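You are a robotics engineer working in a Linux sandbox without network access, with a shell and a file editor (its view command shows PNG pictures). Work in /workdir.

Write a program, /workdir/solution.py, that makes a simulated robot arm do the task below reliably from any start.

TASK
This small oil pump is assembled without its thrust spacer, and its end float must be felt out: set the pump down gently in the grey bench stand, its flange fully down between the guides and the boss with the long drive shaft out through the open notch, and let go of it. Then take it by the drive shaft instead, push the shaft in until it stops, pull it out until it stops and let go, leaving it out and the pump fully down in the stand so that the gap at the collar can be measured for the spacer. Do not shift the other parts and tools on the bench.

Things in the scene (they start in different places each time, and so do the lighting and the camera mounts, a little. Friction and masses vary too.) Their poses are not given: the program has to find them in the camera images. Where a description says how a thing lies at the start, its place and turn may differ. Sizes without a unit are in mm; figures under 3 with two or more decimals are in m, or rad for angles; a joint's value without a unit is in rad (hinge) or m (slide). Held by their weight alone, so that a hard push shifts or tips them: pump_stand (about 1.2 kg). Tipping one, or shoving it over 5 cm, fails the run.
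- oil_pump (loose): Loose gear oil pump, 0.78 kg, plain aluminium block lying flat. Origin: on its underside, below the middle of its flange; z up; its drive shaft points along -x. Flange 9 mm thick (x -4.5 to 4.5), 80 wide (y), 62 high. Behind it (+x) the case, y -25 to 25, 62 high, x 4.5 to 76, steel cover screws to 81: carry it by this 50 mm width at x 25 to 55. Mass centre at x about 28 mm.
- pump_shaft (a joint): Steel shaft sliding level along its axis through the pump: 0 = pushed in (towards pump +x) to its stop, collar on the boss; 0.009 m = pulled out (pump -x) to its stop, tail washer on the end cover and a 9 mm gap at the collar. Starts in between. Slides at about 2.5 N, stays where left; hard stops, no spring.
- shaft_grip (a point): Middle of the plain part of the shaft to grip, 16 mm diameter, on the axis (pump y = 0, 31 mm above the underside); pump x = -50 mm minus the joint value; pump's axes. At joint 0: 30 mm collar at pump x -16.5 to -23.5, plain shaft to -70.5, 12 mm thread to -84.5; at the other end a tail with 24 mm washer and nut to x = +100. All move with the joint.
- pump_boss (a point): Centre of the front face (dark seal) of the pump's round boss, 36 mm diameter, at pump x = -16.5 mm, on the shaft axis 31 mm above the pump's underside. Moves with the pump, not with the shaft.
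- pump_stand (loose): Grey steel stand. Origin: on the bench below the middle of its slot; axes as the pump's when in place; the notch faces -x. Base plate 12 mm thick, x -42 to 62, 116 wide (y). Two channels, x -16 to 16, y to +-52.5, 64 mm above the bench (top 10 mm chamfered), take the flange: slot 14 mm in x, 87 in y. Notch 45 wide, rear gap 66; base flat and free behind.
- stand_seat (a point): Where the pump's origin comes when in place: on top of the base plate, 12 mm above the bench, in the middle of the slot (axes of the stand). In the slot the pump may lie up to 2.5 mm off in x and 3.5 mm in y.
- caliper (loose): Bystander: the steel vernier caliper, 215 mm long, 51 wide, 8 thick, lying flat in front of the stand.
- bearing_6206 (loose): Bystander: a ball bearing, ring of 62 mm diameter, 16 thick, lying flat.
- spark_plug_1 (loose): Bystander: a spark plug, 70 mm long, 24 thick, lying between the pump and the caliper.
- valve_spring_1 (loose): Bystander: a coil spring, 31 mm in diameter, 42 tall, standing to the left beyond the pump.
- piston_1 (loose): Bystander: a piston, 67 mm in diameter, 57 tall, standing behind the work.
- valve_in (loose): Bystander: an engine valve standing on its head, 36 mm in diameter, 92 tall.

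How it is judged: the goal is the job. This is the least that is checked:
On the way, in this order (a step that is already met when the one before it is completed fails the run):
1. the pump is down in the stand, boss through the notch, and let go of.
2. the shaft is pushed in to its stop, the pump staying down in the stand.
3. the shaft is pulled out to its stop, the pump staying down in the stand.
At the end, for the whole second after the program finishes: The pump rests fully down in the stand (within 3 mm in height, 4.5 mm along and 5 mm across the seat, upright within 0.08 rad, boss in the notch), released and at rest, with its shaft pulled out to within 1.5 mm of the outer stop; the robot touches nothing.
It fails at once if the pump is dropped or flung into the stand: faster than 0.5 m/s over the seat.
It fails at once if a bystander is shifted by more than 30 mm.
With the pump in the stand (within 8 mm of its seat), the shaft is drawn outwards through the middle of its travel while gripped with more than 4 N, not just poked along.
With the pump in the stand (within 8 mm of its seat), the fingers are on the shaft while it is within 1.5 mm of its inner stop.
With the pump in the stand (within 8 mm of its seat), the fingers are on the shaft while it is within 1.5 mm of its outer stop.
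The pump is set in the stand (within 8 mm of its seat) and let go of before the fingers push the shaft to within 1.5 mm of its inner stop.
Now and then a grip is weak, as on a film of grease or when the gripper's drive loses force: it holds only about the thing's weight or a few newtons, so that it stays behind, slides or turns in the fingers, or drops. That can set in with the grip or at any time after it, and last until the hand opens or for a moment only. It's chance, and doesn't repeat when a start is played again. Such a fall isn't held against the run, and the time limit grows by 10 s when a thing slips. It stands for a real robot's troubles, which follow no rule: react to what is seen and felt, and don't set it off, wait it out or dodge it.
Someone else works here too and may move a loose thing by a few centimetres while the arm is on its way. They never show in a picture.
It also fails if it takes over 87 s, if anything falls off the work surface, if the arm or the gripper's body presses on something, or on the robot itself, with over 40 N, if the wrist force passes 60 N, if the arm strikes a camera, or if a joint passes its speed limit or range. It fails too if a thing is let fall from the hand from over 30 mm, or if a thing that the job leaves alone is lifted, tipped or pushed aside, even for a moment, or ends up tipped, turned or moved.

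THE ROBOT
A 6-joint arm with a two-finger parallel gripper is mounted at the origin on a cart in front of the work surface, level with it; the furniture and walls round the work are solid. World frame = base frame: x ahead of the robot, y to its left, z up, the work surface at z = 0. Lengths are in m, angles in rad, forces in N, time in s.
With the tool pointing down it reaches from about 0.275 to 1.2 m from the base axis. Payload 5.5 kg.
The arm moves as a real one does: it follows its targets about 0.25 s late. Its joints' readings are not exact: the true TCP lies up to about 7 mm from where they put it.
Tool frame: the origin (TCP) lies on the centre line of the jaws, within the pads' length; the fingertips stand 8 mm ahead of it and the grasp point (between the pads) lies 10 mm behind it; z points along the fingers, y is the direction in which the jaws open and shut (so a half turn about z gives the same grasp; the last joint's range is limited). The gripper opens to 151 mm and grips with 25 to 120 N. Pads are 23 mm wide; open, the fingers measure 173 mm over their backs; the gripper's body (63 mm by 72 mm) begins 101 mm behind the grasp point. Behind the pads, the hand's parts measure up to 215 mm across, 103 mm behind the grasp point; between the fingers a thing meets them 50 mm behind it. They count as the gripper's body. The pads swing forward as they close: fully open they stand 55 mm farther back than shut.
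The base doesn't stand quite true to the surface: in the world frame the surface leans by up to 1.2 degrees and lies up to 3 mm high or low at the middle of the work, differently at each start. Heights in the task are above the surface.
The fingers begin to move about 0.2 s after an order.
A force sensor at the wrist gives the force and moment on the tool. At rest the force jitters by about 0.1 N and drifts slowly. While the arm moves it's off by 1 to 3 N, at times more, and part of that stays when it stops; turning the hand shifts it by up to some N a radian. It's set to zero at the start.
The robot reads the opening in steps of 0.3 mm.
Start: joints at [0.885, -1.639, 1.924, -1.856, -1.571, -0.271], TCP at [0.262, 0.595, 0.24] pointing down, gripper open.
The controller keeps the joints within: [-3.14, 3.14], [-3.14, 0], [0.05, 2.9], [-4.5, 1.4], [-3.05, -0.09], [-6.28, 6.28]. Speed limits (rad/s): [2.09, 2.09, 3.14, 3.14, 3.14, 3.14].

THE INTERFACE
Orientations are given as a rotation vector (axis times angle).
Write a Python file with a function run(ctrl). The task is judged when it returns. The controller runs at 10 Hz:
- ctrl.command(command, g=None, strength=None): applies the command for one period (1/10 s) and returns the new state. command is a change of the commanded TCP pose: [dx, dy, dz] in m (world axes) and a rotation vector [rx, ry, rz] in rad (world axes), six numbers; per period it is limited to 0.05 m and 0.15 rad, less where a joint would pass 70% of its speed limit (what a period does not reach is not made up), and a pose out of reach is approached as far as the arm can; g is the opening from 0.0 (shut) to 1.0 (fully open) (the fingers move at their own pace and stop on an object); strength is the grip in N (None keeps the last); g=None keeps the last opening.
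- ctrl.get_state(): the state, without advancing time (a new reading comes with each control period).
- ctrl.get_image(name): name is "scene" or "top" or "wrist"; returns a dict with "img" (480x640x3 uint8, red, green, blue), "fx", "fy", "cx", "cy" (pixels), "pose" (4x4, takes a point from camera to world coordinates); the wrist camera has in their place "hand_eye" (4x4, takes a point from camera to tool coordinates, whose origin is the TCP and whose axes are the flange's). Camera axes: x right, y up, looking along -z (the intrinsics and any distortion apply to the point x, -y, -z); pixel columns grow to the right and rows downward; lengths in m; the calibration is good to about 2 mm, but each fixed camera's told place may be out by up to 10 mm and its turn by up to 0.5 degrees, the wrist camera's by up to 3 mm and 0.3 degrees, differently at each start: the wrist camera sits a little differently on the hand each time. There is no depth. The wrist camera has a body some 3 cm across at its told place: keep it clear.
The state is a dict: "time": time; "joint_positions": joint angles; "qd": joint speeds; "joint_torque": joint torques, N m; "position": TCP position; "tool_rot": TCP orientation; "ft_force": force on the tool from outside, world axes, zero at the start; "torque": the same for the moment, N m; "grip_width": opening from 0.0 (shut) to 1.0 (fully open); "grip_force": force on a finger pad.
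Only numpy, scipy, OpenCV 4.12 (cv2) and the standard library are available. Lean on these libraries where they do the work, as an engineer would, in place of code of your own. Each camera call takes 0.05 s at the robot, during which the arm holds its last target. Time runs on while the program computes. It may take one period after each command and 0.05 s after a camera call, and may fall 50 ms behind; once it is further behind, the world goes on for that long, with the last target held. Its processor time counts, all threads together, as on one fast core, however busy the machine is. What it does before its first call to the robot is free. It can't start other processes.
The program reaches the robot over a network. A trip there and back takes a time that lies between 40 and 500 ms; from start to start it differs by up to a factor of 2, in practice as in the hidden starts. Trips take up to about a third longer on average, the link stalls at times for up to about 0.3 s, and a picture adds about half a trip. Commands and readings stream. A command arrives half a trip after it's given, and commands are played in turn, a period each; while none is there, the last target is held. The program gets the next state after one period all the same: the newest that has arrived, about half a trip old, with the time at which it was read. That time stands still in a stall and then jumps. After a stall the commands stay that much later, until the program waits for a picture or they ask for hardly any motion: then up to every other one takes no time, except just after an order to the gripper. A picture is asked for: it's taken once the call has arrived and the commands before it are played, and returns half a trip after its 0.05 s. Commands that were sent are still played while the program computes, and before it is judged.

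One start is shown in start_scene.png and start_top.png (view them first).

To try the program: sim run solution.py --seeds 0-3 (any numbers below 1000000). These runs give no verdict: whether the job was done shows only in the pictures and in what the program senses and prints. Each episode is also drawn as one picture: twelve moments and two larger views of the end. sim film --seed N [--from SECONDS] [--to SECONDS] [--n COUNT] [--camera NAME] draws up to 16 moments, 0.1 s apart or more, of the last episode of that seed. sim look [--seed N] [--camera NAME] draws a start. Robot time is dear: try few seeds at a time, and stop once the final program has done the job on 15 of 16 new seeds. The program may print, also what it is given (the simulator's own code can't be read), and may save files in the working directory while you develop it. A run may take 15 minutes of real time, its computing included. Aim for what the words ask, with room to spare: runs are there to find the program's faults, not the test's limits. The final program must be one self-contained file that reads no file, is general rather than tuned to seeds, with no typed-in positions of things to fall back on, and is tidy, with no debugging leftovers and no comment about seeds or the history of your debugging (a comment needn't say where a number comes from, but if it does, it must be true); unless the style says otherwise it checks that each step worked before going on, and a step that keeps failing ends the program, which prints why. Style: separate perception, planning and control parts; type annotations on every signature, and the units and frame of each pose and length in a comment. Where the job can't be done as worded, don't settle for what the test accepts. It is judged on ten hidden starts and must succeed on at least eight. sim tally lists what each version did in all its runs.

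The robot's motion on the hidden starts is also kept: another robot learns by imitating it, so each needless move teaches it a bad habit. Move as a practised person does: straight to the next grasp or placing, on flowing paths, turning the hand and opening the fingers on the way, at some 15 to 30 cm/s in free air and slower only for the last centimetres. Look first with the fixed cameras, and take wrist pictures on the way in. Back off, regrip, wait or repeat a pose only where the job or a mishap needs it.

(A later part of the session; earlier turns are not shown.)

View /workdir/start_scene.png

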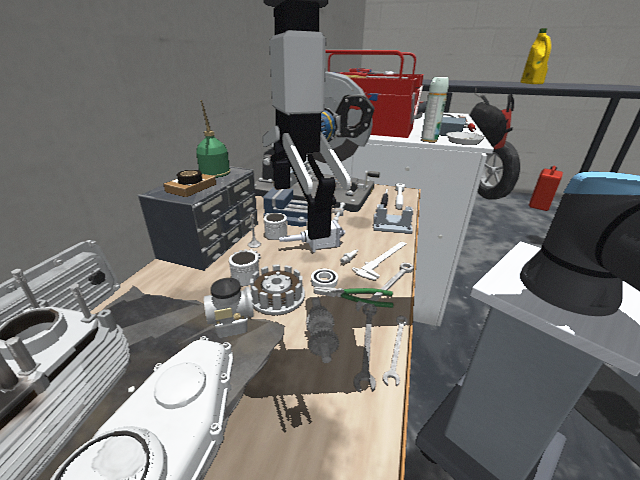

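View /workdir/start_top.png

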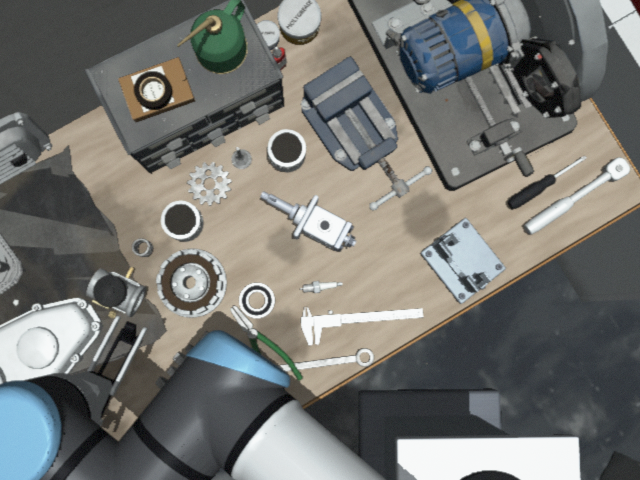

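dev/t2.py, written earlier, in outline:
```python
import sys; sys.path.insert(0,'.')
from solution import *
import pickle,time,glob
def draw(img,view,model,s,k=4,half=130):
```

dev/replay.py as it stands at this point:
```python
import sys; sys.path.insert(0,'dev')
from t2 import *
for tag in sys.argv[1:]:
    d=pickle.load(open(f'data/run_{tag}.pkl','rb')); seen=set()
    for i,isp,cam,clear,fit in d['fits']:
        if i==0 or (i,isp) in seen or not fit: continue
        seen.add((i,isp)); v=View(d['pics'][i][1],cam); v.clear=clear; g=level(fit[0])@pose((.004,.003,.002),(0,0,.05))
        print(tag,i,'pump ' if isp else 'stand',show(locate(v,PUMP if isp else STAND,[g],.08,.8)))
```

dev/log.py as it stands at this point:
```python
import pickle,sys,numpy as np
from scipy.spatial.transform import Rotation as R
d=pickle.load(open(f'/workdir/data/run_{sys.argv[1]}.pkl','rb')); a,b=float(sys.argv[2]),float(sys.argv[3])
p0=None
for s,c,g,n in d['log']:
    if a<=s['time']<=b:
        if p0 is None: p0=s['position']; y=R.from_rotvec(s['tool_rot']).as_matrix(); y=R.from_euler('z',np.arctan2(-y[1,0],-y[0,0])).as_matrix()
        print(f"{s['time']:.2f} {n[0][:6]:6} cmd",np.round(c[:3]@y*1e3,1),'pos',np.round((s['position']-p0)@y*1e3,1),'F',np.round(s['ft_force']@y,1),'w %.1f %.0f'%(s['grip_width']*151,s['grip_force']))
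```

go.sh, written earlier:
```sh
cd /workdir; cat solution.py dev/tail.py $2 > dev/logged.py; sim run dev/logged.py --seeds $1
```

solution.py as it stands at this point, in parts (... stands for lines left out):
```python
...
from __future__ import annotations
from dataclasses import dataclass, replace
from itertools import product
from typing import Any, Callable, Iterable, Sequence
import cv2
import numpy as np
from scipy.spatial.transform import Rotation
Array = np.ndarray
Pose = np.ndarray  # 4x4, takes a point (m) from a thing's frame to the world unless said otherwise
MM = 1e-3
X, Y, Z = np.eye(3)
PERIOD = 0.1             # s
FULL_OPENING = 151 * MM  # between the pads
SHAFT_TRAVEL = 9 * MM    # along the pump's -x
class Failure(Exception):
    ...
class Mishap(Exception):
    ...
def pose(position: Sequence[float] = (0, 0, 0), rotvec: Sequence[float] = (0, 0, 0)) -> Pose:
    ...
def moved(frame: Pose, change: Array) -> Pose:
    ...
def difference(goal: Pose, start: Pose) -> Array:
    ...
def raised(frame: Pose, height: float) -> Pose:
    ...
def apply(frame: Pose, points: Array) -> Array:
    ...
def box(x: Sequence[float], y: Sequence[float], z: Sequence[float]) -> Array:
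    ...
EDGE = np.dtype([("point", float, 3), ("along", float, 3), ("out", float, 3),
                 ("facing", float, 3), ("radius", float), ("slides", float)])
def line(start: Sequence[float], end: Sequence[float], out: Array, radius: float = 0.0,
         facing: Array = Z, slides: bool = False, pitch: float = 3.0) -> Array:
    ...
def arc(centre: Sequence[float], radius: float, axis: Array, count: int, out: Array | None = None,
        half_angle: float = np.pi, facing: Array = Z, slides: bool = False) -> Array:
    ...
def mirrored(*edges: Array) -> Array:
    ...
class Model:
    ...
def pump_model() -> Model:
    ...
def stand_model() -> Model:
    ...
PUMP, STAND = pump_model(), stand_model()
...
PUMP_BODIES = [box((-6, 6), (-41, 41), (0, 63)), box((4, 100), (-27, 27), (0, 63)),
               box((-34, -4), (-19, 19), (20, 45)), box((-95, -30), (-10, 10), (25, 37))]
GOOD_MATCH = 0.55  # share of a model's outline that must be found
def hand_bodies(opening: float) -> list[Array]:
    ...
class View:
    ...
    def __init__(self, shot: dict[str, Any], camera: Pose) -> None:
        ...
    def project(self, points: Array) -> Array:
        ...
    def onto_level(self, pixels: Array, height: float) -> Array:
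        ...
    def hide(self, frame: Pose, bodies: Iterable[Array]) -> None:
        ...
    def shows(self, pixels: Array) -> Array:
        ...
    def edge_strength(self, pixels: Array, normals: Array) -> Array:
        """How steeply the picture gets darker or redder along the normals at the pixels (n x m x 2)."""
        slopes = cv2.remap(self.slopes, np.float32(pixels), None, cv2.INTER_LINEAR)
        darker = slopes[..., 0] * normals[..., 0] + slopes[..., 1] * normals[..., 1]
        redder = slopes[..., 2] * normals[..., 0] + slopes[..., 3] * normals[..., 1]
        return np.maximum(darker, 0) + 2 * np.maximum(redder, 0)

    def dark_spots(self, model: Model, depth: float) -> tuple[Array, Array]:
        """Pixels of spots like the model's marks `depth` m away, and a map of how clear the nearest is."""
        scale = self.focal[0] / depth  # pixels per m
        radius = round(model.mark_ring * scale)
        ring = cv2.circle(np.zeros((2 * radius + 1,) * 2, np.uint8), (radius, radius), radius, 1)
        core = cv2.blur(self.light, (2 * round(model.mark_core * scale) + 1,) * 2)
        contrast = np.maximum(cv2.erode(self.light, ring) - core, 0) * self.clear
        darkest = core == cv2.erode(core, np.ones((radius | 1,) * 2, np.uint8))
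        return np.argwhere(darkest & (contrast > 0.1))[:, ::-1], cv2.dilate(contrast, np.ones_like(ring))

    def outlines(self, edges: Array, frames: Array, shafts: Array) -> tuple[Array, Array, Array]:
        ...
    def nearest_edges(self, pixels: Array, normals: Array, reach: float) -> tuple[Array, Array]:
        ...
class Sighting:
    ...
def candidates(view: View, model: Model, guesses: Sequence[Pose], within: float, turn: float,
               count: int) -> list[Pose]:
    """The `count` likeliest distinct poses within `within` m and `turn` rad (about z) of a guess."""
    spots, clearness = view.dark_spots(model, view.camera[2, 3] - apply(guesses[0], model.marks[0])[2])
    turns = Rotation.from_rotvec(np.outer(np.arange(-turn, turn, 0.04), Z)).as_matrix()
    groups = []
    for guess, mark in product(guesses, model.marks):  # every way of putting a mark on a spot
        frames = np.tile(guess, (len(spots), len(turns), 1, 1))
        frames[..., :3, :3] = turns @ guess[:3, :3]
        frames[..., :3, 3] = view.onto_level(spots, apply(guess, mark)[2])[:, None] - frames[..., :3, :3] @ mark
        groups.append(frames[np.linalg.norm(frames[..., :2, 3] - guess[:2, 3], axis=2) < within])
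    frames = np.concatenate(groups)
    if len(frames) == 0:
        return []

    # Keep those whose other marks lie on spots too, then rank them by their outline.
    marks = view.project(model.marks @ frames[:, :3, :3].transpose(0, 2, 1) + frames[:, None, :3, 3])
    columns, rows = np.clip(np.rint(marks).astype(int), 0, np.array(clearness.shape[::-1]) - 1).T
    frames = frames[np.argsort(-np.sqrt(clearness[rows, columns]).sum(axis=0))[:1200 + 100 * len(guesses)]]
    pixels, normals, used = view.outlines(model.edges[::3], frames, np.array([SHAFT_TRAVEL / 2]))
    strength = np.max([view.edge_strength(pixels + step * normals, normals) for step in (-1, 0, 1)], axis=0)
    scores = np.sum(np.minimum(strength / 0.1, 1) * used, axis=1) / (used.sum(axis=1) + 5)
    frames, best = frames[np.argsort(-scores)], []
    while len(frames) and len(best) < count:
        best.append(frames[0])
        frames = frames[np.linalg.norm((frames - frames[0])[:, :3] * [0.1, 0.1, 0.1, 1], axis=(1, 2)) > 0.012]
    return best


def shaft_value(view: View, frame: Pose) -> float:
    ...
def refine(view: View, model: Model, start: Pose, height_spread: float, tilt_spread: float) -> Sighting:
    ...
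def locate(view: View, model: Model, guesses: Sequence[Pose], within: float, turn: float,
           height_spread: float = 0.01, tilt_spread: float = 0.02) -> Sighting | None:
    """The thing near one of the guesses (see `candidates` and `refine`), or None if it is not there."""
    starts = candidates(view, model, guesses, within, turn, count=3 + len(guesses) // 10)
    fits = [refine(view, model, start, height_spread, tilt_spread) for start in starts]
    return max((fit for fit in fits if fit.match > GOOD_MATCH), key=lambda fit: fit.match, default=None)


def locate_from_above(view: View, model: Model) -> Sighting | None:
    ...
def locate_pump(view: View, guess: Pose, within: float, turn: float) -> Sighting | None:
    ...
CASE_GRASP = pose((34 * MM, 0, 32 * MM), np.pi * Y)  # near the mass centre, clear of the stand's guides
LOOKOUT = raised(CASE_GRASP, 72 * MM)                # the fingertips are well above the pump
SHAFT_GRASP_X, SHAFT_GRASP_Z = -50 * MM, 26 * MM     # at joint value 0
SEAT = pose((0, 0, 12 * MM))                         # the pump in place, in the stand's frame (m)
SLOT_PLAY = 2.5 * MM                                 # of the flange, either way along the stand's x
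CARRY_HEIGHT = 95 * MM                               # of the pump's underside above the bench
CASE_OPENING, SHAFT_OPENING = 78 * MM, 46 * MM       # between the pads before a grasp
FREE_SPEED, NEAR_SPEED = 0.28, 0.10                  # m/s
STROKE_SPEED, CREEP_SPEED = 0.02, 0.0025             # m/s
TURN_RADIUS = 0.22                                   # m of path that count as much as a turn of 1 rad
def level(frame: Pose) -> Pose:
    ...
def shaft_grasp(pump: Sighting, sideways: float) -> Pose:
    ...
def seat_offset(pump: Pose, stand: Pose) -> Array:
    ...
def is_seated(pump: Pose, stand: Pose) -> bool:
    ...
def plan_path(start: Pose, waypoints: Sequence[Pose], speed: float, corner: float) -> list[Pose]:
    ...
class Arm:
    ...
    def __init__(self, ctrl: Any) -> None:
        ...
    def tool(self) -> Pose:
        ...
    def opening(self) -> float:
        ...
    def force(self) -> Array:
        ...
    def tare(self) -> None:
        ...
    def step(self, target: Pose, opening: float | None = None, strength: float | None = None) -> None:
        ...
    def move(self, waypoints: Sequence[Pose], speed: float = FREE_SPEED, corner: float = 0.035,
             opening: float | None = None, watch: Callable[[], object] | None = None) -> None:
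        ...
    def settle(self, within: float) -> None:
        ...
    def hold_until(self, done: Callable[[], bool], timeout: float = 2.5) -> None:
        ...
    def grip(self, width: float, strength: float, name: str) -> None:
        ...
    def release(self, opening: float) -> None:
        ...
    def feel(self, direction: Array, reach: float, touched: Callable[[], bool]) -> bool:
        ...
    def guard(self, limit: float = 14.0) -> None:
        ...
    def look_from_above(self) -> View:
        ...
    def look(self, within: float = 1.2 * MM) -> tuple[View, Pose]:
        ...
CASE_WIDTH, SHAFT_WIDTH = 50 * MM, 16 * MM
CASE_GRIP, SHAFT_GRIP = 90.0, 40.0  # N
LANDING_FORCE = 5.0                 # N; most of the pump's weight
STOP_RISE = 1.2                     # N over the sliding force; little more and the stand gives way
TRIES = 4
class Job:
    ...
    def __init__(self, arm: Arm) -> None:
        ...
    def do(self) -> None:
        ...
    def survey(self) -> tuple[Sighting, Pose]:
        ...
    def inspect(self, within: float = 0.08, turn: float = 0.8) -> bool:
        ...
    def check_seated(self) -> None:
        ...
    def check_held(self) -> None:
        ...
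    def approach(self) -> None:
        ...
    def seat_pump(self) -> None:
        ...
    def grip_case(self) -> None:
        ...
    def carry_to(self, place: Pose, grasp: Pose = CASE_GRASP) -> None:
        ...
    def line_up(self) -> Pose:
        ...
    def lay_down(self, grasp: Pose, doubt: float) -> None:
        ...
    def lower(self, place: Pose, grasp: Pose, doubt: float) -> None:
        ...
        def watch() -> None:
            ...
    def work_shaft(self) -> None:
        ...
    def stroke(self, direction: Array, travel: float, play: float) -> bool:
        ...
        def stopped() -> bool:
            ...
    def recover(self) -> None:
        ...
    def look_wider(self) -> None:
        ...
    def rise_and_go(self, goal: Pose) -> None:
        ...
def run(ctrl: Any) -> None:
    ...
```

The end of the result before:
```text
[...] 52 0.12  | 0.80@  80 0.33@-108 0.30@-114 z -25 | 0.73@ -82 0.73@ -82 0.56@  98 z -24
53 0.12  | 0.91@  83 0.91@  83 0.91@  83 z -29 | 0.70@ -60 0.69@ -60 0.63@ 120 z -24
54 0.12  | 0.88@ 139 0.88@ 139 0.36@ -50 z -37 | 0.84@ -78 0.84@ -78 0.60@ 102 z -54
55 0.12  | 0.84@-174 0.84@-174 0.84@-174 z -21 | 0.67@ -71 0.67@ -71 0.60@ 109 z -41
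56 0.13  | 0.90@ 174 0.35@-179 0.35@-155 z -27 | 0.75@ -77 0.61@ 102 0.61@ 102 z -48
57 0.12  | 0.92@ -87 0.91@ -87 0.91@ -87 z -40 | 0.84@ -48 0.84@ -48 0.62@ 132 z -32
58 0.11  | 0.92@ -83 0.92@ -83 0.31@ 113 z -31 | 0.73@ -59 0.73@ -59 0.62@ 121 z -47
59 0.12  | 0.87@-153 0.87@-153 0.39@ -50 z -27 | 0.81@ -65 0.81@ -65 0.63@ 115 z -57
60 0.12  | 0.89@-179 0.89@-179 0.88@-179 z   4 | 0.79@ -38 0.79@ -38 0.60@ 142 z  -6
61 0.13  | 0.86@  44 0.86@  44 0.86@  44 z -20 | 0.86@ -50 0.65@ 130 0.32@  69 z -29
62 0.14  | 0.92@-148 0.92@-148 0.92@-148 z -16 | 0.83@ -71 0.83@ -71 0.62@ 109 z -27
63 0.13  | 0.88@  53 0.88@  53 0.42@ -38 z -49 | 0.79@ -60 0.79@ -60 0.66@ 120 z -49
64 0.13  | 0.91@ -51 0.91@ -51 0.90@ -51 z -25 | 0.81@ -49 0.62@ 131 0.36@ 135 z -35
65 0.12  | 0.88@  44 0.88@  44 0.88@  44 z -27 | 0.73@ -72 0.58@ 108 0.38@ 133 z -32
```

```bash
cd /workdir; cat > dev/t4.py <<'E'
import sys; sys.path.insert(0,'dev')
from t2 import *
d=pickle.load(open('data/run_24518.pkl','rb')); i,isp,cam,clear,fit=[f for f in d['fits'] if f[0]==2][0]
v=View(d['pics'][i][1],cam); v.clear=clear; g=level(fit[0])@pose((.004,.003,.002),(0,0,.05))
sp,c=v.dark_spots(PUMP,cam[2,3]-apply(g,PUMP.marks[0])[2]); print(sp,v.project(apply(fit[0],PUMP.marks)),cam[2,3]-apply(g,PUMP.marks[0])[2])
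for f in candidates(v,PUMP,[g],.08,.8,3): print(show(Sighting(f,0,0)),show(refine(v,PUMP,f,.01,.02)))
print(show(refine(v,PUMP,fit[0],.01,.02)))
E
python3 dev/t4.py
```

```text
[[275 295]
 [615 479]] [[276.2927378  298.29483938]] 0.1815327252163384
[461.   37.9  96.8] yaw -36.73 n [0. 0.] j 0.00 m 0.00 [462.4  38.   99.8] yaw -36.76 n [-0.35 -0.06] j 2.72 m 0.33
[454.2  21.7  96.8] yaw -9.23 n [0. 0.] j 0.00 m 0.00 [453.6  22.5 101.5] yaw -10.13 n [1.28 0.15] j 3.04 m 0.21
[463.9  41.2  96.8] yaw -43.60 n [0. 0.] j 0.00 m 0.00 [462.   41.7 102.7] yaw -43.38 n [1.93 0.21] j 2.05 m 0.26
[464.2  38.   97. ] yaw -39.65 n [-0.21  0.39] j 4.61 m 0.80
```

```bash
cd /workdir; python3 - <<'E'
s=open('solution.py').read()
def rep(a,b):
    global s
    assert a in s,a
    s=s.replace(a,b)
rep("    spots, clearness = view.dark_spots(model, view.camera[2, 3] - apply(guesses[0], model.marks[0])[2])\n",
"    scale = view.focal[0] / (view.camera[2, 3] - apply(guesses[0], model.marks[0])[2])  # pixels per m\n    spots, clearness = view.dark_spots(model, scale)\n")
rep('''    def dark_spots(self, model: Model, depth: float) -> tuple[Array, Array]:
        """Pixels of spots like the model's marks `depth` m away, and a map of how clear the nearest is."""
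        scale = self.focal[0] / depth  # pixels per m
''','''    def dark_spots(self, model: Model, scale: float) -> tuple[Array, Array]:
        """Pixels of spots like the model's marks at `scale` pixels per m, and a map of their clearness."""
''')
rep("    strength = np.max([view.edge_strength(pixels + step * normals, normals) for step in (-1, 0, 1)], axis=0)\n",
'''    slack = max(1, round(2 * MM * scale))  # pixels; a shadow across a mark shifts its spot
    strength = np.max([view.edge_strength(pixels + step * normals, normals)
                       for step in range(-slack, slack + 1)], axis=0)
''')
rep("> 0.012]","> 0.016]")
rep("count=3 + len(guesses) // 10)\n    fits = [refine(view, model, start, height_spread, tilt_spread) for start in starts]",
"count=4 + len(guesses) // 10)\n    fits = [refine(view, model, start, height_spread, tilt_spread) for start in [guesses[0], *starts]]")
open('solution.py','w').write(s)
E
python3 dev/t4.py 2>&1 | tail -1; sed -i 's/pose((.004,.003,.002),(0,0,.05))/pose((.024,.013,.004),(0,0,.25))/' dev/replay.py; python3 dev/replay.py 56224 24518 | awk '{print $NF}' | xargs; bash dev/go.sh 2-4; bash dev/go.sh 13
```

```text
[464.2  38.   97. ] yaw -39.65 n [-0.21  0.39] j 4.61 m 0.80
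0.95 0.74 0.94 0.76 0.95 0.76 0.94 0.80 0.95 0.76 0.93 0.80 0.94 0.75 0.94 0.91 0.80 0.86 0.76 0.91 0.76 0.93 0.76 0.91 0.76 0.89 0.76 0.90 0.75 0.91 0.76 0.91
seed 2: ran (36.36 s, 0.57 s of it while the program computed)
  peaks (forces smoothed over 0.04 s; joint_speed as a share of its limit): {'wrist_N': 15.18, 'joint_speed': 0.33}; upsets: ['oil_pump was moved 19 mm at 3.0 s']
  printed:
    0.3 pump  [470.0, 243.9, -17.5] yaw 120.22 n [-0. -0.] j 6.25 m 0.86
    0.5 stand [447.7, 91.2, -19.6] yaw -42.47 n [-0. -0.] j 4.50 m 0.85
    4.5 pump  None
    4.5 pump  None
    6.2 pump  None
    6.2 pump  None
    9.6 pump  [486.7, 234.7, -13.8] yaw 120.18 n [-0. -0.] j 5.94 m 0.84
    9.6 stand [447.6, 91.3, -19.1] yaw -42.47 n [-0. -0.] j 4.50 m 0.84
    13.3 pump  [479.3, 235.4, -1.7] yaw 120.11 n [-0.71  0.01] j 5.14 m 0.94
    20.2 pump  [446.0, 95.0, 96.3] yaw -41.91 n [-0.8   0.96] j 5.19 m 0.74
    20.3 stand [445.2, 90.1, -2.1] yaw -42.33 n [-0.43 -0.74] j 4.50 m 0.90
       feel True crept 3.5 at 1.7 F 8.4
    25.3 pump  [446.1, 90.1, 8.9] yaw -41.99 n [-1.36 -0.5 ] j 5.28 m 0.73
    25.3 stand [445.1, 89.9, -3.1] yaw -42.55 n [-0.61 -0.99] j 4.50 m 0.88
       seat err [ 0.6  1.  -0.1] [ 0.15 -0.88  0.57]
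       feel True crept 2.3 at 0.9 F 3.6
       feel True crept 2.5 at 1.4 F 3.4
    34.9 pump  [443.5, 92.5, 9.4] yaw -42.13 n [-0.86 -0.3 ] j 9.28 m 0.77
    34.9 stand [444.5, 90.5, -2.4] yaw -42.09 n [-1.03 -1.14] j 4.50 m 0.89
       seat err [-2.1  1.1 -0.2] [-0.73 -0.44 -0.03]
    Done: the pump is in the stand with a gap of 9.3 mm at the collar.
    tag 48682
seed 3: ran (28.94 s, 0.43 s of it while the program computed)
  peaks (forces smoothed over 0.04 s; joint_speed as a share of its limit): {'wrist_N': 20.72, 'joint_speed': 0.43}; upsets: ['oil_pump was moved 25 mm at 2.4 s']
  printed:
    0.4 pump  [430.4, 292.6, -28.1] yaw 54.80 n [-0.   -0.01] j 6.38 m 0.88
    0.6 stand [441.3, 57.7, -27.9] yaw -56.35 n [-0.03  0.05] j 4.50 m 0.75
    5.2 pump  [421.1, 323.7, 0.8] yaw 54.09 n [-1.34 -0.21] j 4.94 m 0.94
    11.8 pump  [439.5, 62.8, 93.6] yaw -56.17 n [-0.23  0.65] j 5.16 m 0.81
    11.9 stand [443.1, 69.9, -1.2] yaw -56.53 n [-0.77  0.42] j 4.50 m 0.88
       feel True crept 3.8 at 1.6 F 6.2
    17.1 pump  [443.1, 69.8, 10.9] yaw -56.57 n [-0.9   0.19] j 4.75 m 0.77
    17.2 stand [443.0, 69.6, -2.2] yaw -56.66 n [-0.94  0.15] j 4.50 m 0.83
       seat err [0.  0.4 1.1] [-0.05 -0.02  0.09]
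       feel True crept 2.5 at 0.9 F 4.8
       feel True crept 2.5 at 1.1 F 3.8
    27.4 pump  [441.3, 72.2, 11.3] yaw -56.55 n [-1.04  0.37] j 8.83 m 0.79
    27.4 stand [442.9, 70.0, -1.6] yaw -56.54 n [-1.17 -0.02] j 4.50 m 0.83
       seat err [-2.6  0.1  0.9] [-0.33 -0.25 -0.  ]
    Done: the pump is in the stand with a gap of 8.8 mm at the collar.
    tag 71087
seed 4: ran (28.07 s, 0.38 s of it while the program computed)
  peaks (forces smoothed over 0.04 s; joint_speed as a share of its limit): {'wrist_N': 21.78, 'joint_speed': 0.44}
  printed:
    0.4 pump  [550.7, 324.5, -19.8] yaw 155.26 n [0. 0.] j 4.84 m 0.92
    0.6 stand [457.6, 126.1, -28.1] yaw -60.48 n [-0.01  0.02] j 4.50 m 0.82
    4.4 pump  [559.4, 322.4, 3.0] yaw 155.91 n [0.5  0.11] j 5.56 m 0.93
    11.1 pump  [456.3, 130.8, 94.0] yaw -60.88 n [0.2  0.36] j 5.52 m 0.85
    11.1 stand [469.9, 124.9, 3.0] yaw -60.26 n [0.4 0.6] j 4.50 m 0.91
       feel True crept 3.5 at 1.3 F 8.0
    16.3 pump  [471.0, 125.5, 14.4] yaw -60.30 n [ 0.22 -0.17] j 5.32 m 0.69
    16.4 stand [469.3, 124.8, 2.3] yaw -60.21 n [0.36 0.54] j 4.50 m 0.94
       seat err [0.3 1.8 0.2] [ 0.47  0.54 -0.09]
       feel True crept 2.2 at 0.4 F 4.8
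       feel True crept 2.5 at 1.4 F 4.0
    26.5 pump  [469.2, 128.1, 14.2] yaw -60.13 n [0.31 0.26] j 9.54 m 0.78
    26.6 stand [469.1, 125.2, 3.3] yaw -60.15 n [0.5 0.4] j 4.50 m 0.93
       seat err [-2.4  1.3 -1.1] [0.24 0.03 0.01]
    Done: the pump is in the stand with a gap of 9.5 mm at the collar.
    tag 88823
seed 2 drawn, picture: /workdir/pics/film_8_2.png
seed 3 drawn, picture: /workdir/pics/film_8_3.png
seed 4 drawn, picture: /workdir/pics/film_8_4.png
3 run
seed 13: stopped at 11.97 s: the force at the wrist passed 60 N (11.97 s, 0.23 s of it while the program computed)
  peaks (forces smoothed over 0.04 s; joint_speed as a share of its limit): {'wrist_N': 63.96, 'joint_speed': 0.4}; upsets: ['oil_pump was moved 32 mm at 2.2 s']
  printed:
    0.3 pump  [521.4, 371.0, -13.1] yaw 41.17 n [0.01 0.  ] j 6.31 m 0.91
    0.4 stand [552.5, 218.0, -18.9] yaw -71.29 n [-0.    0.01] j 4.50 m 0.80
    4.7 pump  [519.9, 336.3, 6.0] yaw 41.09 n [ 0.59 -0.81] j 5.61 m 0.82
    10.6 pump  [551.0, 219.4, 92.3] yaw -70.69 n [0.32 0.21] j 5.69 m 0.89
    10.7 stand [547.5, 215.3, 3.4] yaw -71.02 n [ 0.29 -0.74] j 4.50 m 0.86
    tag 82465
seed 13 drawn, picture: /workdir/pics/film_9_13.png
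1 run
```

View /workdir/pics/film_9_13.png

```bash
cd /workdir; python3 dev/log.py 82465 10.5 13; python3 dev/log.py 71087 19.5 26 | awk 'NR%2==0'; python3 -c "
import pickle,cv2,numpy as np
I=[p[1]['img'][...,::-1] for p in pickle.load(open('data/run_48682.pkl','rb'))['pics'][1:5]]+[p[1]['img'][...,::-1] for p in pickle.load(open('data/run_82465.pkl','rb'))['pics'][1:3]]
cv2.imwrite('m.png',np.vstack([np.hstack(I[i:i+3]) for i in (0,3)]))"
```

View /workdir/m.png

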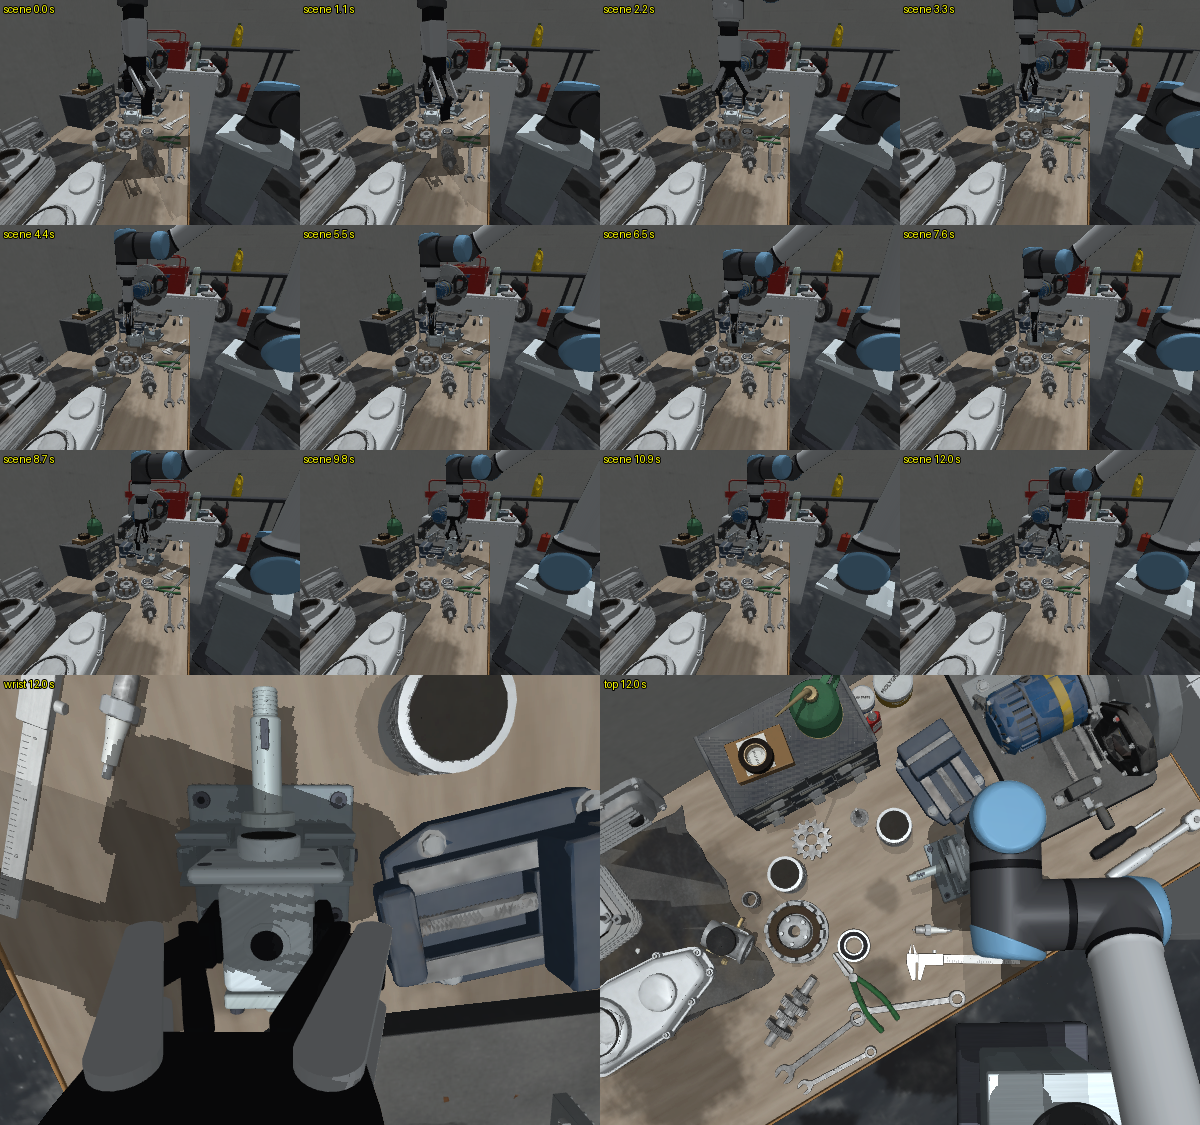

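```text
10.75 move   cmd [ 0.3 -0.4 -0.8] pos [0. 0. 0.] F [-0.2  0.4 -8.7] w 47.8 94
10.87 move   cmd [ 1.  -1.2 -2.4] pos [0. 0. 0.] F [-0.3  0.2 -8.8] w 47.8 94
10.97 move   cmd [ 1.4 -1.8 -4.1] pos [ 0.  0. -0.] F [-0.5  0.5 -8.8] w 47.8 94
11.03 move   cmd [ 0.8 -1.1 -5.9] pos [ 0.1 -0.1 -0.2] F [-0.4  0.4 -8.8] w 47.8 94
11.16 move   cmd [ 0.  -0.2 -7.8] pos [ 0.4 -0.4 -0.8] F [-0.3  0.5 -8.8] w 47.8 94
11.27 move   cmd [-0.1 -0.  -9.4] pos [ 1.  -1.1 -2.4] F [-0.2  0.9 -7.5] w 47.8 94
11.36 move   cmd [-0.1 -0.  -9.6] pos [ 1.8 -2.1 -5. ] F [ 0.2  0.4 -8.3] w 47.8 94
11.47 move   cmd [-0.1 -0.  -9.6] pos [  2.7  -3.3 -10.3] F [-0.1 -0.1 -7.9] w 47.8 94
11.57 move   cmd [-0.1 -0.  -9. ] pos [  3.2  -4.  -16.7] F [ 0.   0.4 -8. ] w 47.8 94
11.62 move   cmd [-0.1 -0.  -7.1] pos [  3.3  -4.1 -20.5] F [ 0.4  0.2 -9. ] w 47.8 94
11.77 move   cmd [-0.1 -0.  -5.1] pos [  3.4  -4.4 -32.5] F [-0.8  0.5 -8.4] w 47.8 94
11.86 move   cmd [-0. -0. -3.] pos [  3.3  -4.6 -40.8] F [-0.3  1.2 -9.7] w 47.8 94
19.64 hold_u cmd [0. 0. 0.] pos [ 0.  -0.  -0.1] F [ 0.3 -0.4 -0.1] w 46.1 0
19.84 hold_u cmd [0. 0. 0.] pos [ 0.   0.  -0.3] F [ 0.3 -0.1 -0.3] w 35.8 0
20.07 hold_u cmd [0. 0. 0.] pos [ 0.1  0.2 -0.1] F [-1.4 -1.   4.7] w 12.9 42
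20.27 move   cmd [0.6 0.  0. ] pos [ 0.1  0.2 -0.1] F [-1.5 -1.   4.8] w 12.9 42
20.44 move   cmd [1.5 0.  0. ] pos [ 0.1  0.2 -0.1] F [-1.4 -1.   4.8] w 12.9 42
20.63 move   cmd [1.1 0.  0. ] pos [ 0.1  0.2 -0.1] F [-1.7 -1.1  4.9] w 12.9 42
20.89 move   cmd [0.2 0.  0. ] pos [ 1.   0.3 -0. ] F [-2.3 -0.4  5.4] w 12.9 42
21.09 feel   cmd [0.2 0.  0. ] pos [ 3.   0.3 -0. ] F [-2.5 -0.7  5. ] w 12.9 42
21.27 feel   cmd [0.2 0.  0. ] pos [5.1 0.3 0. ] F [-2.5 -0.5  5.4] w 12.9 42
21.49 feel   cmd [0.2 0.  0. ] pos [6.5 0.3 0. ] F [-2.5 -0.2  5.7] w 12.9 42
21.66 feel   cmd [0.2 0.  0. ] pos [7.1 0.3 0.1] F [-2.4 -0.8  5.7] w 12.9 42
21.79 feel   cmd [0.2 0.  0. ] pos [7.4 0.3 0.1] F [-4.7 -0.1  7.1] w 12.9 42
22.06 move   cmd [-0.2 -0.  -0. ] pos [7.9 0.3 0. ] F [-5.3 -0.3  7.3] w 12.9 43
22.27 move   cmd [-1. -0. -0.] pos [8.5 0.3 0. ] F [-5.4 -0.4  7.6] w 12.9 43
22.48 move   cmd [-1.7 -0.  -0. ] pos [8.9 0.3 0. ] F [-5.5 -0.4  7.6] w 12.9 43
22.68 move   cmd [-1.9 -0.  -0. ] pos [8.8 0.3 0.1] F [-2.9 -0.2  6. ] w 12.9 42
22.88 move   cmd [-1.4 -0.  -0. ] pos [8.1 0.3 0.1] F [ 1.9 -0.   2.3] w 12.9 42
23.09 move   cmd [-0.6 -0.  -0. ] pos [5.3 0.3 0.1] F [2.  0.1 2.3] w 12.9 42
23.29 feel   cmd [-0.2 -0.  -0. ] pos [1.9 0.3 0.1] F [2.8 0.3 2.2] w 12.9 42
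23.49 feel   cmd [-0.2 -0.  -0. ] pos [-1.   0.3  0. ] F [ 2.8 -0.   2.1] w 12.9 42
23.66 feel   cmd [-0.2 -0.  -0. ] pos [-2.7  0.3  0. ] F [2.8 0.1 2.3] w 12.9 42
23.89 feel   cmd [-0.2 -0.  -0. ] pos [-4.   0.3  0. ] F [2.3 0.2 2.5] w 12.9 42
24.06 feel   cmd [-0.2 -0.  -0. ] pos [-4.4  0.3  0. ] F [ 2.4 -0.1  2.4] w 12.9 42
24.28 hold_u cmd [0. 0. 0.] pos [-5.   0.3 -0. ] F [ 2.4 -0.1  2.4] w 12.9 42
24.39 hold_u cmd [0. 0. 0.] pos [-5.2  0.3  0. ] F [ 3.4 -0.   2. ] w 12.9 42
24.68 releas cmd [0. 0. 0.] pos [-5.8  0.3  0. ] F [ 4.2 -0.2  2. ] w 12.9 42
24.89 move   cmd [0.  0.  2.2] pos [-6.   0.3  0.1] F [ 4.  -0.3  1.6] w 12.9 42
25.10 move   cmd [ 0.   0.  10.7] pos [-6.1  0.3  0. ] F [ 3.9 -0.2  1.9] w 12.9 42
25.29 move   cmd [ 0.5 -0.  13.7] pos [-6.7 -0.  -0.2] F [-0.2  0.2 -0.6] w 29.9 0
25.49 move   cmd [ 5.8 -0.1  8.2] pos [-6.8 -0.1  4.1] F [ 0.4 -0.5 -1. ] w 61.7 0
25.70 move   cmd [11.4 -0.1  3. ] pos [-6.6  0.1 21.2] F [ 0.9 -0.8 -0.8] w 77.9 0
25.89 move   cmd [17.3 -0.2  0.7] pos [-4.5  0.4 43.8] F [-0.4 -0.4  0.5] w 77.9 0
```

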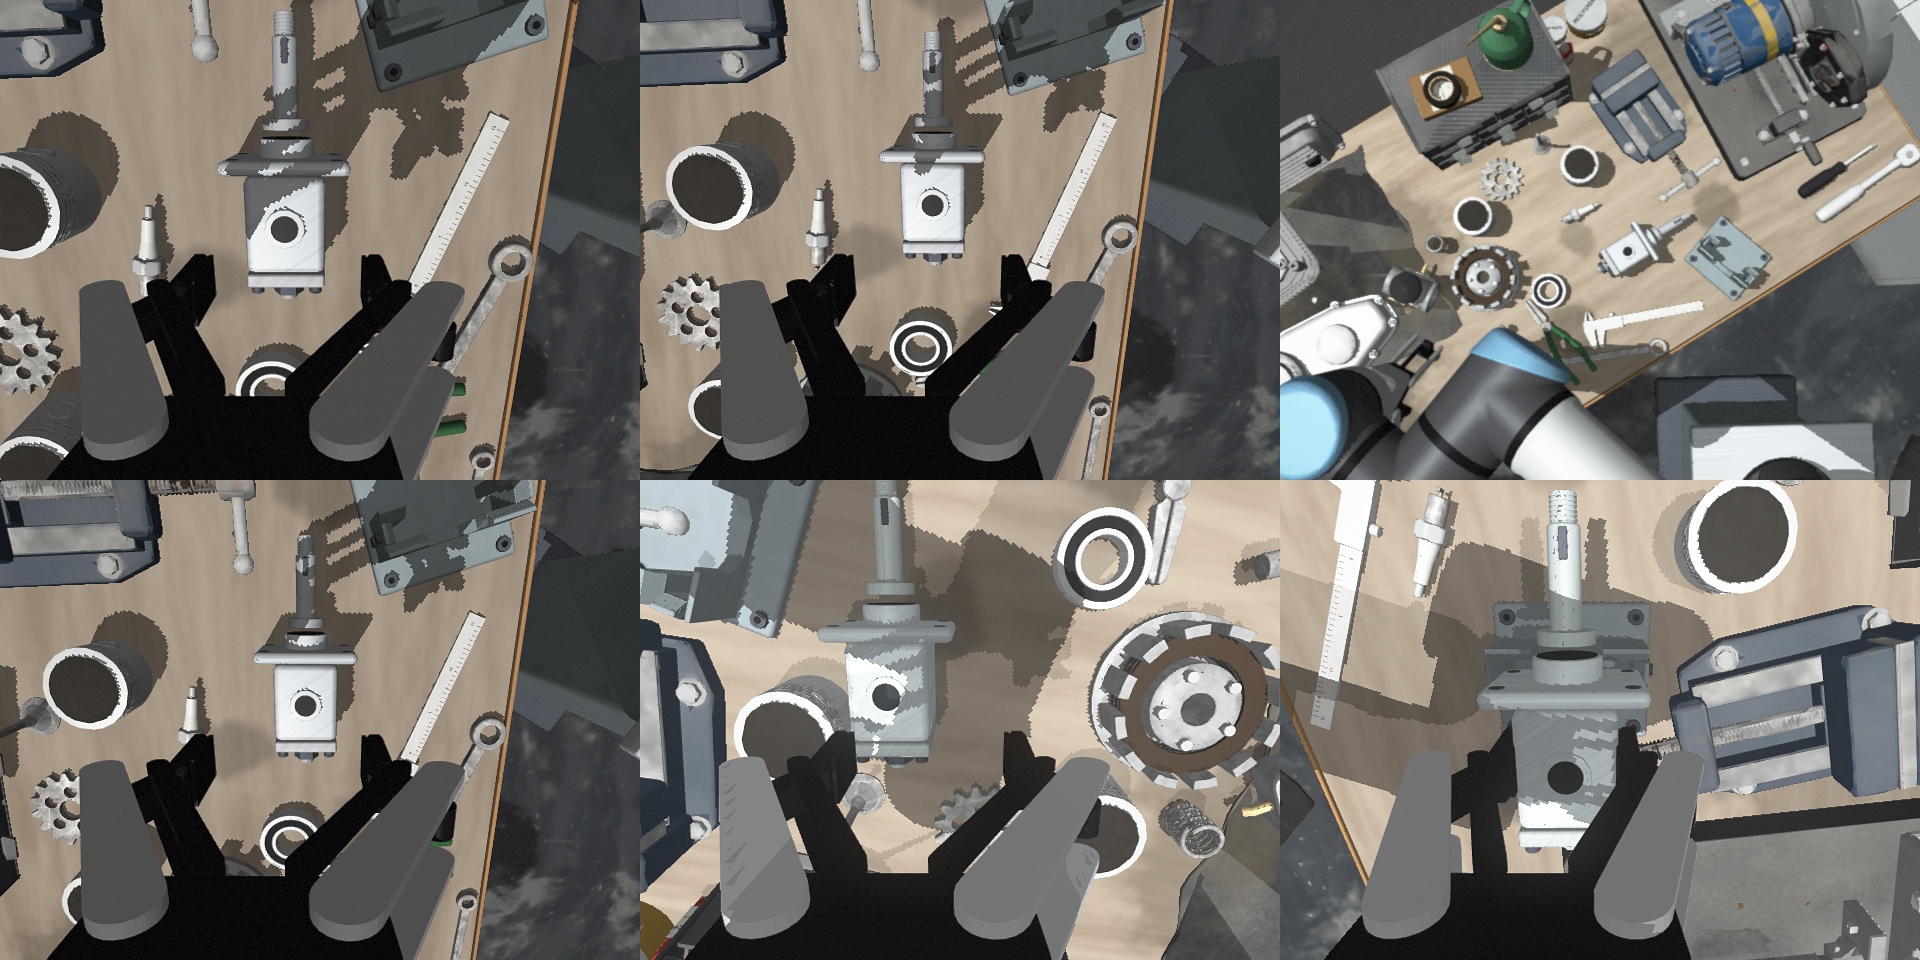

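```bash
cd /workdir; python3 dev/log.py 82465 4.5 8.5; sim film --seed 13 --from 4.4 --to 8.4 --n 12 --camera wrist; cat > dev/t4.py <<'E'
import sys; sys.path.insert(0,'dev')
from t2 import *
d=pickle.load(open('data/run_48682.pkl','rb'))
for k in (1,2):
  i,isp,cam,clear,fit=[f for f in d['fits'] if f[0]==k][0]
  v=View(d['pics'][i][1],cam); v.clear=clear; g=pose((.470,.244,0),(0,0,np.radians(120.2))); t=pose((.4793,.2354,-.0017),(0,0,np.radians(120.1)))
  sp,c=v.dark_spots(PUMP,427/(cam[2,3]-.064)); print(sp,v.project(apply(t,PUMP.marks)))
  for f in candidates(v,PUMP,[g],.08,.8,3): print(show(Sighting(f,0,0)),show(refine(v,PUMP,f,.01,.02)))
  print(show(refine(v,PUMP,t,.01,.02)))
E
python3 dev/t4.py
```

```text
4.79 move   cmd [-1.  -1.1 -0.7] pos [0. 0. 0.] F [ 0.7 -0.4  0.5] w 77.9 0
4.88 move   cmd [-2.8 -3.3 -2. ] pos [-0.  0. -0.] F [ 0.8 -0.5  0.3] w 77.9 0
5.00 move   cmd [-4.7 -5.5 -3.3] pos [-0. -0. -0.] F [ 0.8 -0.3  0.5] w 77.9 0
5.08 move   cmd [-6.1 -7.1 -4.2] pos [-0.2 -0.3 -0.2] F [ 0.8 -0.5  0.6] w 77.9 0
5.18 move   cmd [-4.5 -5.2 -4.8] pos [-1.3 -1.6 -0.9] F [1.6 0.1 1. ] w 77.9 0
5.27 move   cmd [-2.8 -3.1 -6.5] pos [-3.2 -3.8 -2.2] F [1.3 0.8 0.7] w 77.9 0
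5.40 move   cmd [-1.  -1.1 -8.2] pos [-8.1 -9.6 -5.7] F [ 0.1 -0.5 -0. ] w 77.9 0
5.50 move   cmd [ -0.    0.2 -10.6] pos [-12.4 -14.6  -9.3] F [0.6 0.2 0.9] w 77.9 0
5.58 move   cmd [  0.    0.2 -11.2] pos [-15.7 -18.4 -13. ] F [ 0.9 -0.4  0.7] w 77.9 0
5.65 move   cmd [ 0.   0.1 -8. ] pos [-17.8 -20.9 -16.5] F [ 0.3  0.2 -0.2] w 77.9 0
5.78 move   cmd [ 0.   0.1 -4.8] pos [-20.5 -24.  -25. ] F [ 1.4 -1.  -0.7] w 77.9 0
5.87 move   cmd [ 0.   0.  -1.6] pos [-21.5 -25.1 -32.9] F [0.6 0.  1. ] w 77.9 0
5.99 settle cmd [0. 0. 0.] pos [-22.2 -25.7 -44.6] F [ 1.3 -0.2  1.6] w 77.9 0
6.10 settle cmd [0. 0. 0.] pos [-22.6 -25.8 -53.3] F [ 1.  -0.4  0. ] w 77.9 0
6.19 settle cmd [0. 0. 0.] pos [-22.8 -25.8 -58.7] F [ 1.1 -0.2  0.1] w 77.9 0
6.27 grip   cmd [0. 0. 0.] pos [-22.8 -25.7 -61.5] F [ 1.3 -0.4  0.5] w 77.9 0
6.35 hold_u cmd [0. 0. 0.] pos [-22.9 -25.7 -63.5] F [ 0.9 -0.5  0.1] w 77.9 0
6.47 hold_u cmd [0. 0. 0.] pos [-22.9 -25.7 -64.8] F [ 0.9 -0.5  0.4] w 77.9 0
6.58 hold_u cmd [0. 0. 0.] pos [-22.9 -25.7 -65.4] F [ 1.  -0.5  0.4] w 77.9 0
6.69 hold_u cmd [0. 0. 0.] pos [-22.8 -25.8 -65.6] F [ 0.7 -0.5  0.1] w 67.6 0
6.78 hold_u cmd [0. 0. 0.] pos [-22.8 -25.8 -65.7] F [ -0.7 -14.9   6.5] w 53.1 4
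6.78 hold_u cmd [0. 0. 0.] pos [-22.8 -25.8 -65.7] F [ -0.7 -14.9   6.5] w 53.1 4
7.00 hold_u cmd [0. 0. 0.] pos [-22.1 -26.1 -65. ] F [-0.7 -0.4 11.2] w 48.1 94
7.10 move   cmd [0.  0.  3.7] pos [-22.1 -26.1 -65. ] F [-0.8 -0.4 11.2] w 48.1 94
7.17 move   cmd [0.  0.  8.5] pos [-22.1 -26.1 -65. ] F [-0.9 -0.4 11.6] w 48.1 94
7.30 move   cmd [ 0.   0.  15.1] pos [-22.1 -26.1 -65. ] F [-0.4 -0.5 10.7] w 48.1 94
7.40 move   cmd [ 0.   0.  20.8] pos [-22.5 -25.9 -64.8] F [ 1.6 -1.2 -4.2] w 47.8 94
7.48 move   cmd [-0.3 -0.4 18.3] pos [-23.6 -25.4 -63.7] F [ 0.3 -0.3 -9.1] w 47.8 94
7.60 move   cmd [-1.3 -1.8 12.1] pos [-23.8 -25.3 -57. ] F [-0.2 -0.6 -9.4] w 47.8 94
7.69 move   cmd [-2.2 -3.1  7.4] pos [-23.7 -25.4 -47. ] F [  0.8   0.1 -10.1] w 47.8 94
7.80 move   cmd [-3.5 -4.8  3. ] pos [-23.4 -25.6 -30.8] F [ 1.5  0.6 -8.1] w 47.8 94
7.89 move   cmd [-4.8 -6.7  0. ] pos [-23.4 -26.1 -16.1] F [ 1.5 -0.  -8.2] w 47.8 94
8.00 move   cmd [-5.9 -8.2  0. ] pos [-24.3 -27.5  -1.1] F [ 0.6 -0.7 -7.5] w 47.8 94
8.09 move   cmd [-6.  -8.3  0. ] pos [-25.8 -29.6   8.5] F [ 0.2  0.3 -7.7] w 47.8 94
8.19 move   cmd [-6.  -8.3  0. ] pos [-28.6 -33.2  15.3] F [ 1.6  0.4 -8. ] w 47.8 94
8.30 move   cmd [-6.  -8.3  0. ] pos [-32.8 -38.8  19.2] F [ 1.5  1.  -9.2] w 47.8 94
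8.40 move   cmd [-6.  -8.3  0. ] pos [-37.8 -45.5  20.9] F [ 1.1  1.2 -8.8] w 47.8 94
8.48 move   cmd [-6.  -8.3  0. ] pos [-42.3 -51.7  21.6] F [ 0.4  0.1 -8.8] w 47.8 94
picture: /workdir/pics/part_0_13.png
[] [[283.75967031 229.26290295]]
[479.4 234.9   0.9] yaw 120.02 n [-0.09 -0.25] j 4.96 m 0.93
[] [[291.18331998 206.0557611 ]]
[479.1 234.7  -2.3] yaw 120.01 n [-0.1  -0.07] j 5.19 m 0.91
```

View /workdir/pics/part_0_13.png

```bash
cd /workdir; python3 -c "
import pickle,cv2,numpy as np
P=pickle.load(open('data/run_48682.pkl','rb'))['pics']; Q=pickle.load(open('data/run_82465.pkl','rb'))['pics']
z=lambda a,k:cv2.resize(np.ascontiguousarray(a[...,::-1]),None,fx=k,fy=k,interpolation=cv2.INTER_NEAREST)
cv2.imwrite('m.png',np.hstack([z(P[1][1]['img'][180:280,235:335],8),z(Q[1][1]['img'][130:330,80:320],4),z(Q[0][1]['img'][110:270,240:480],5)]))"
```

View /workdir/m.png

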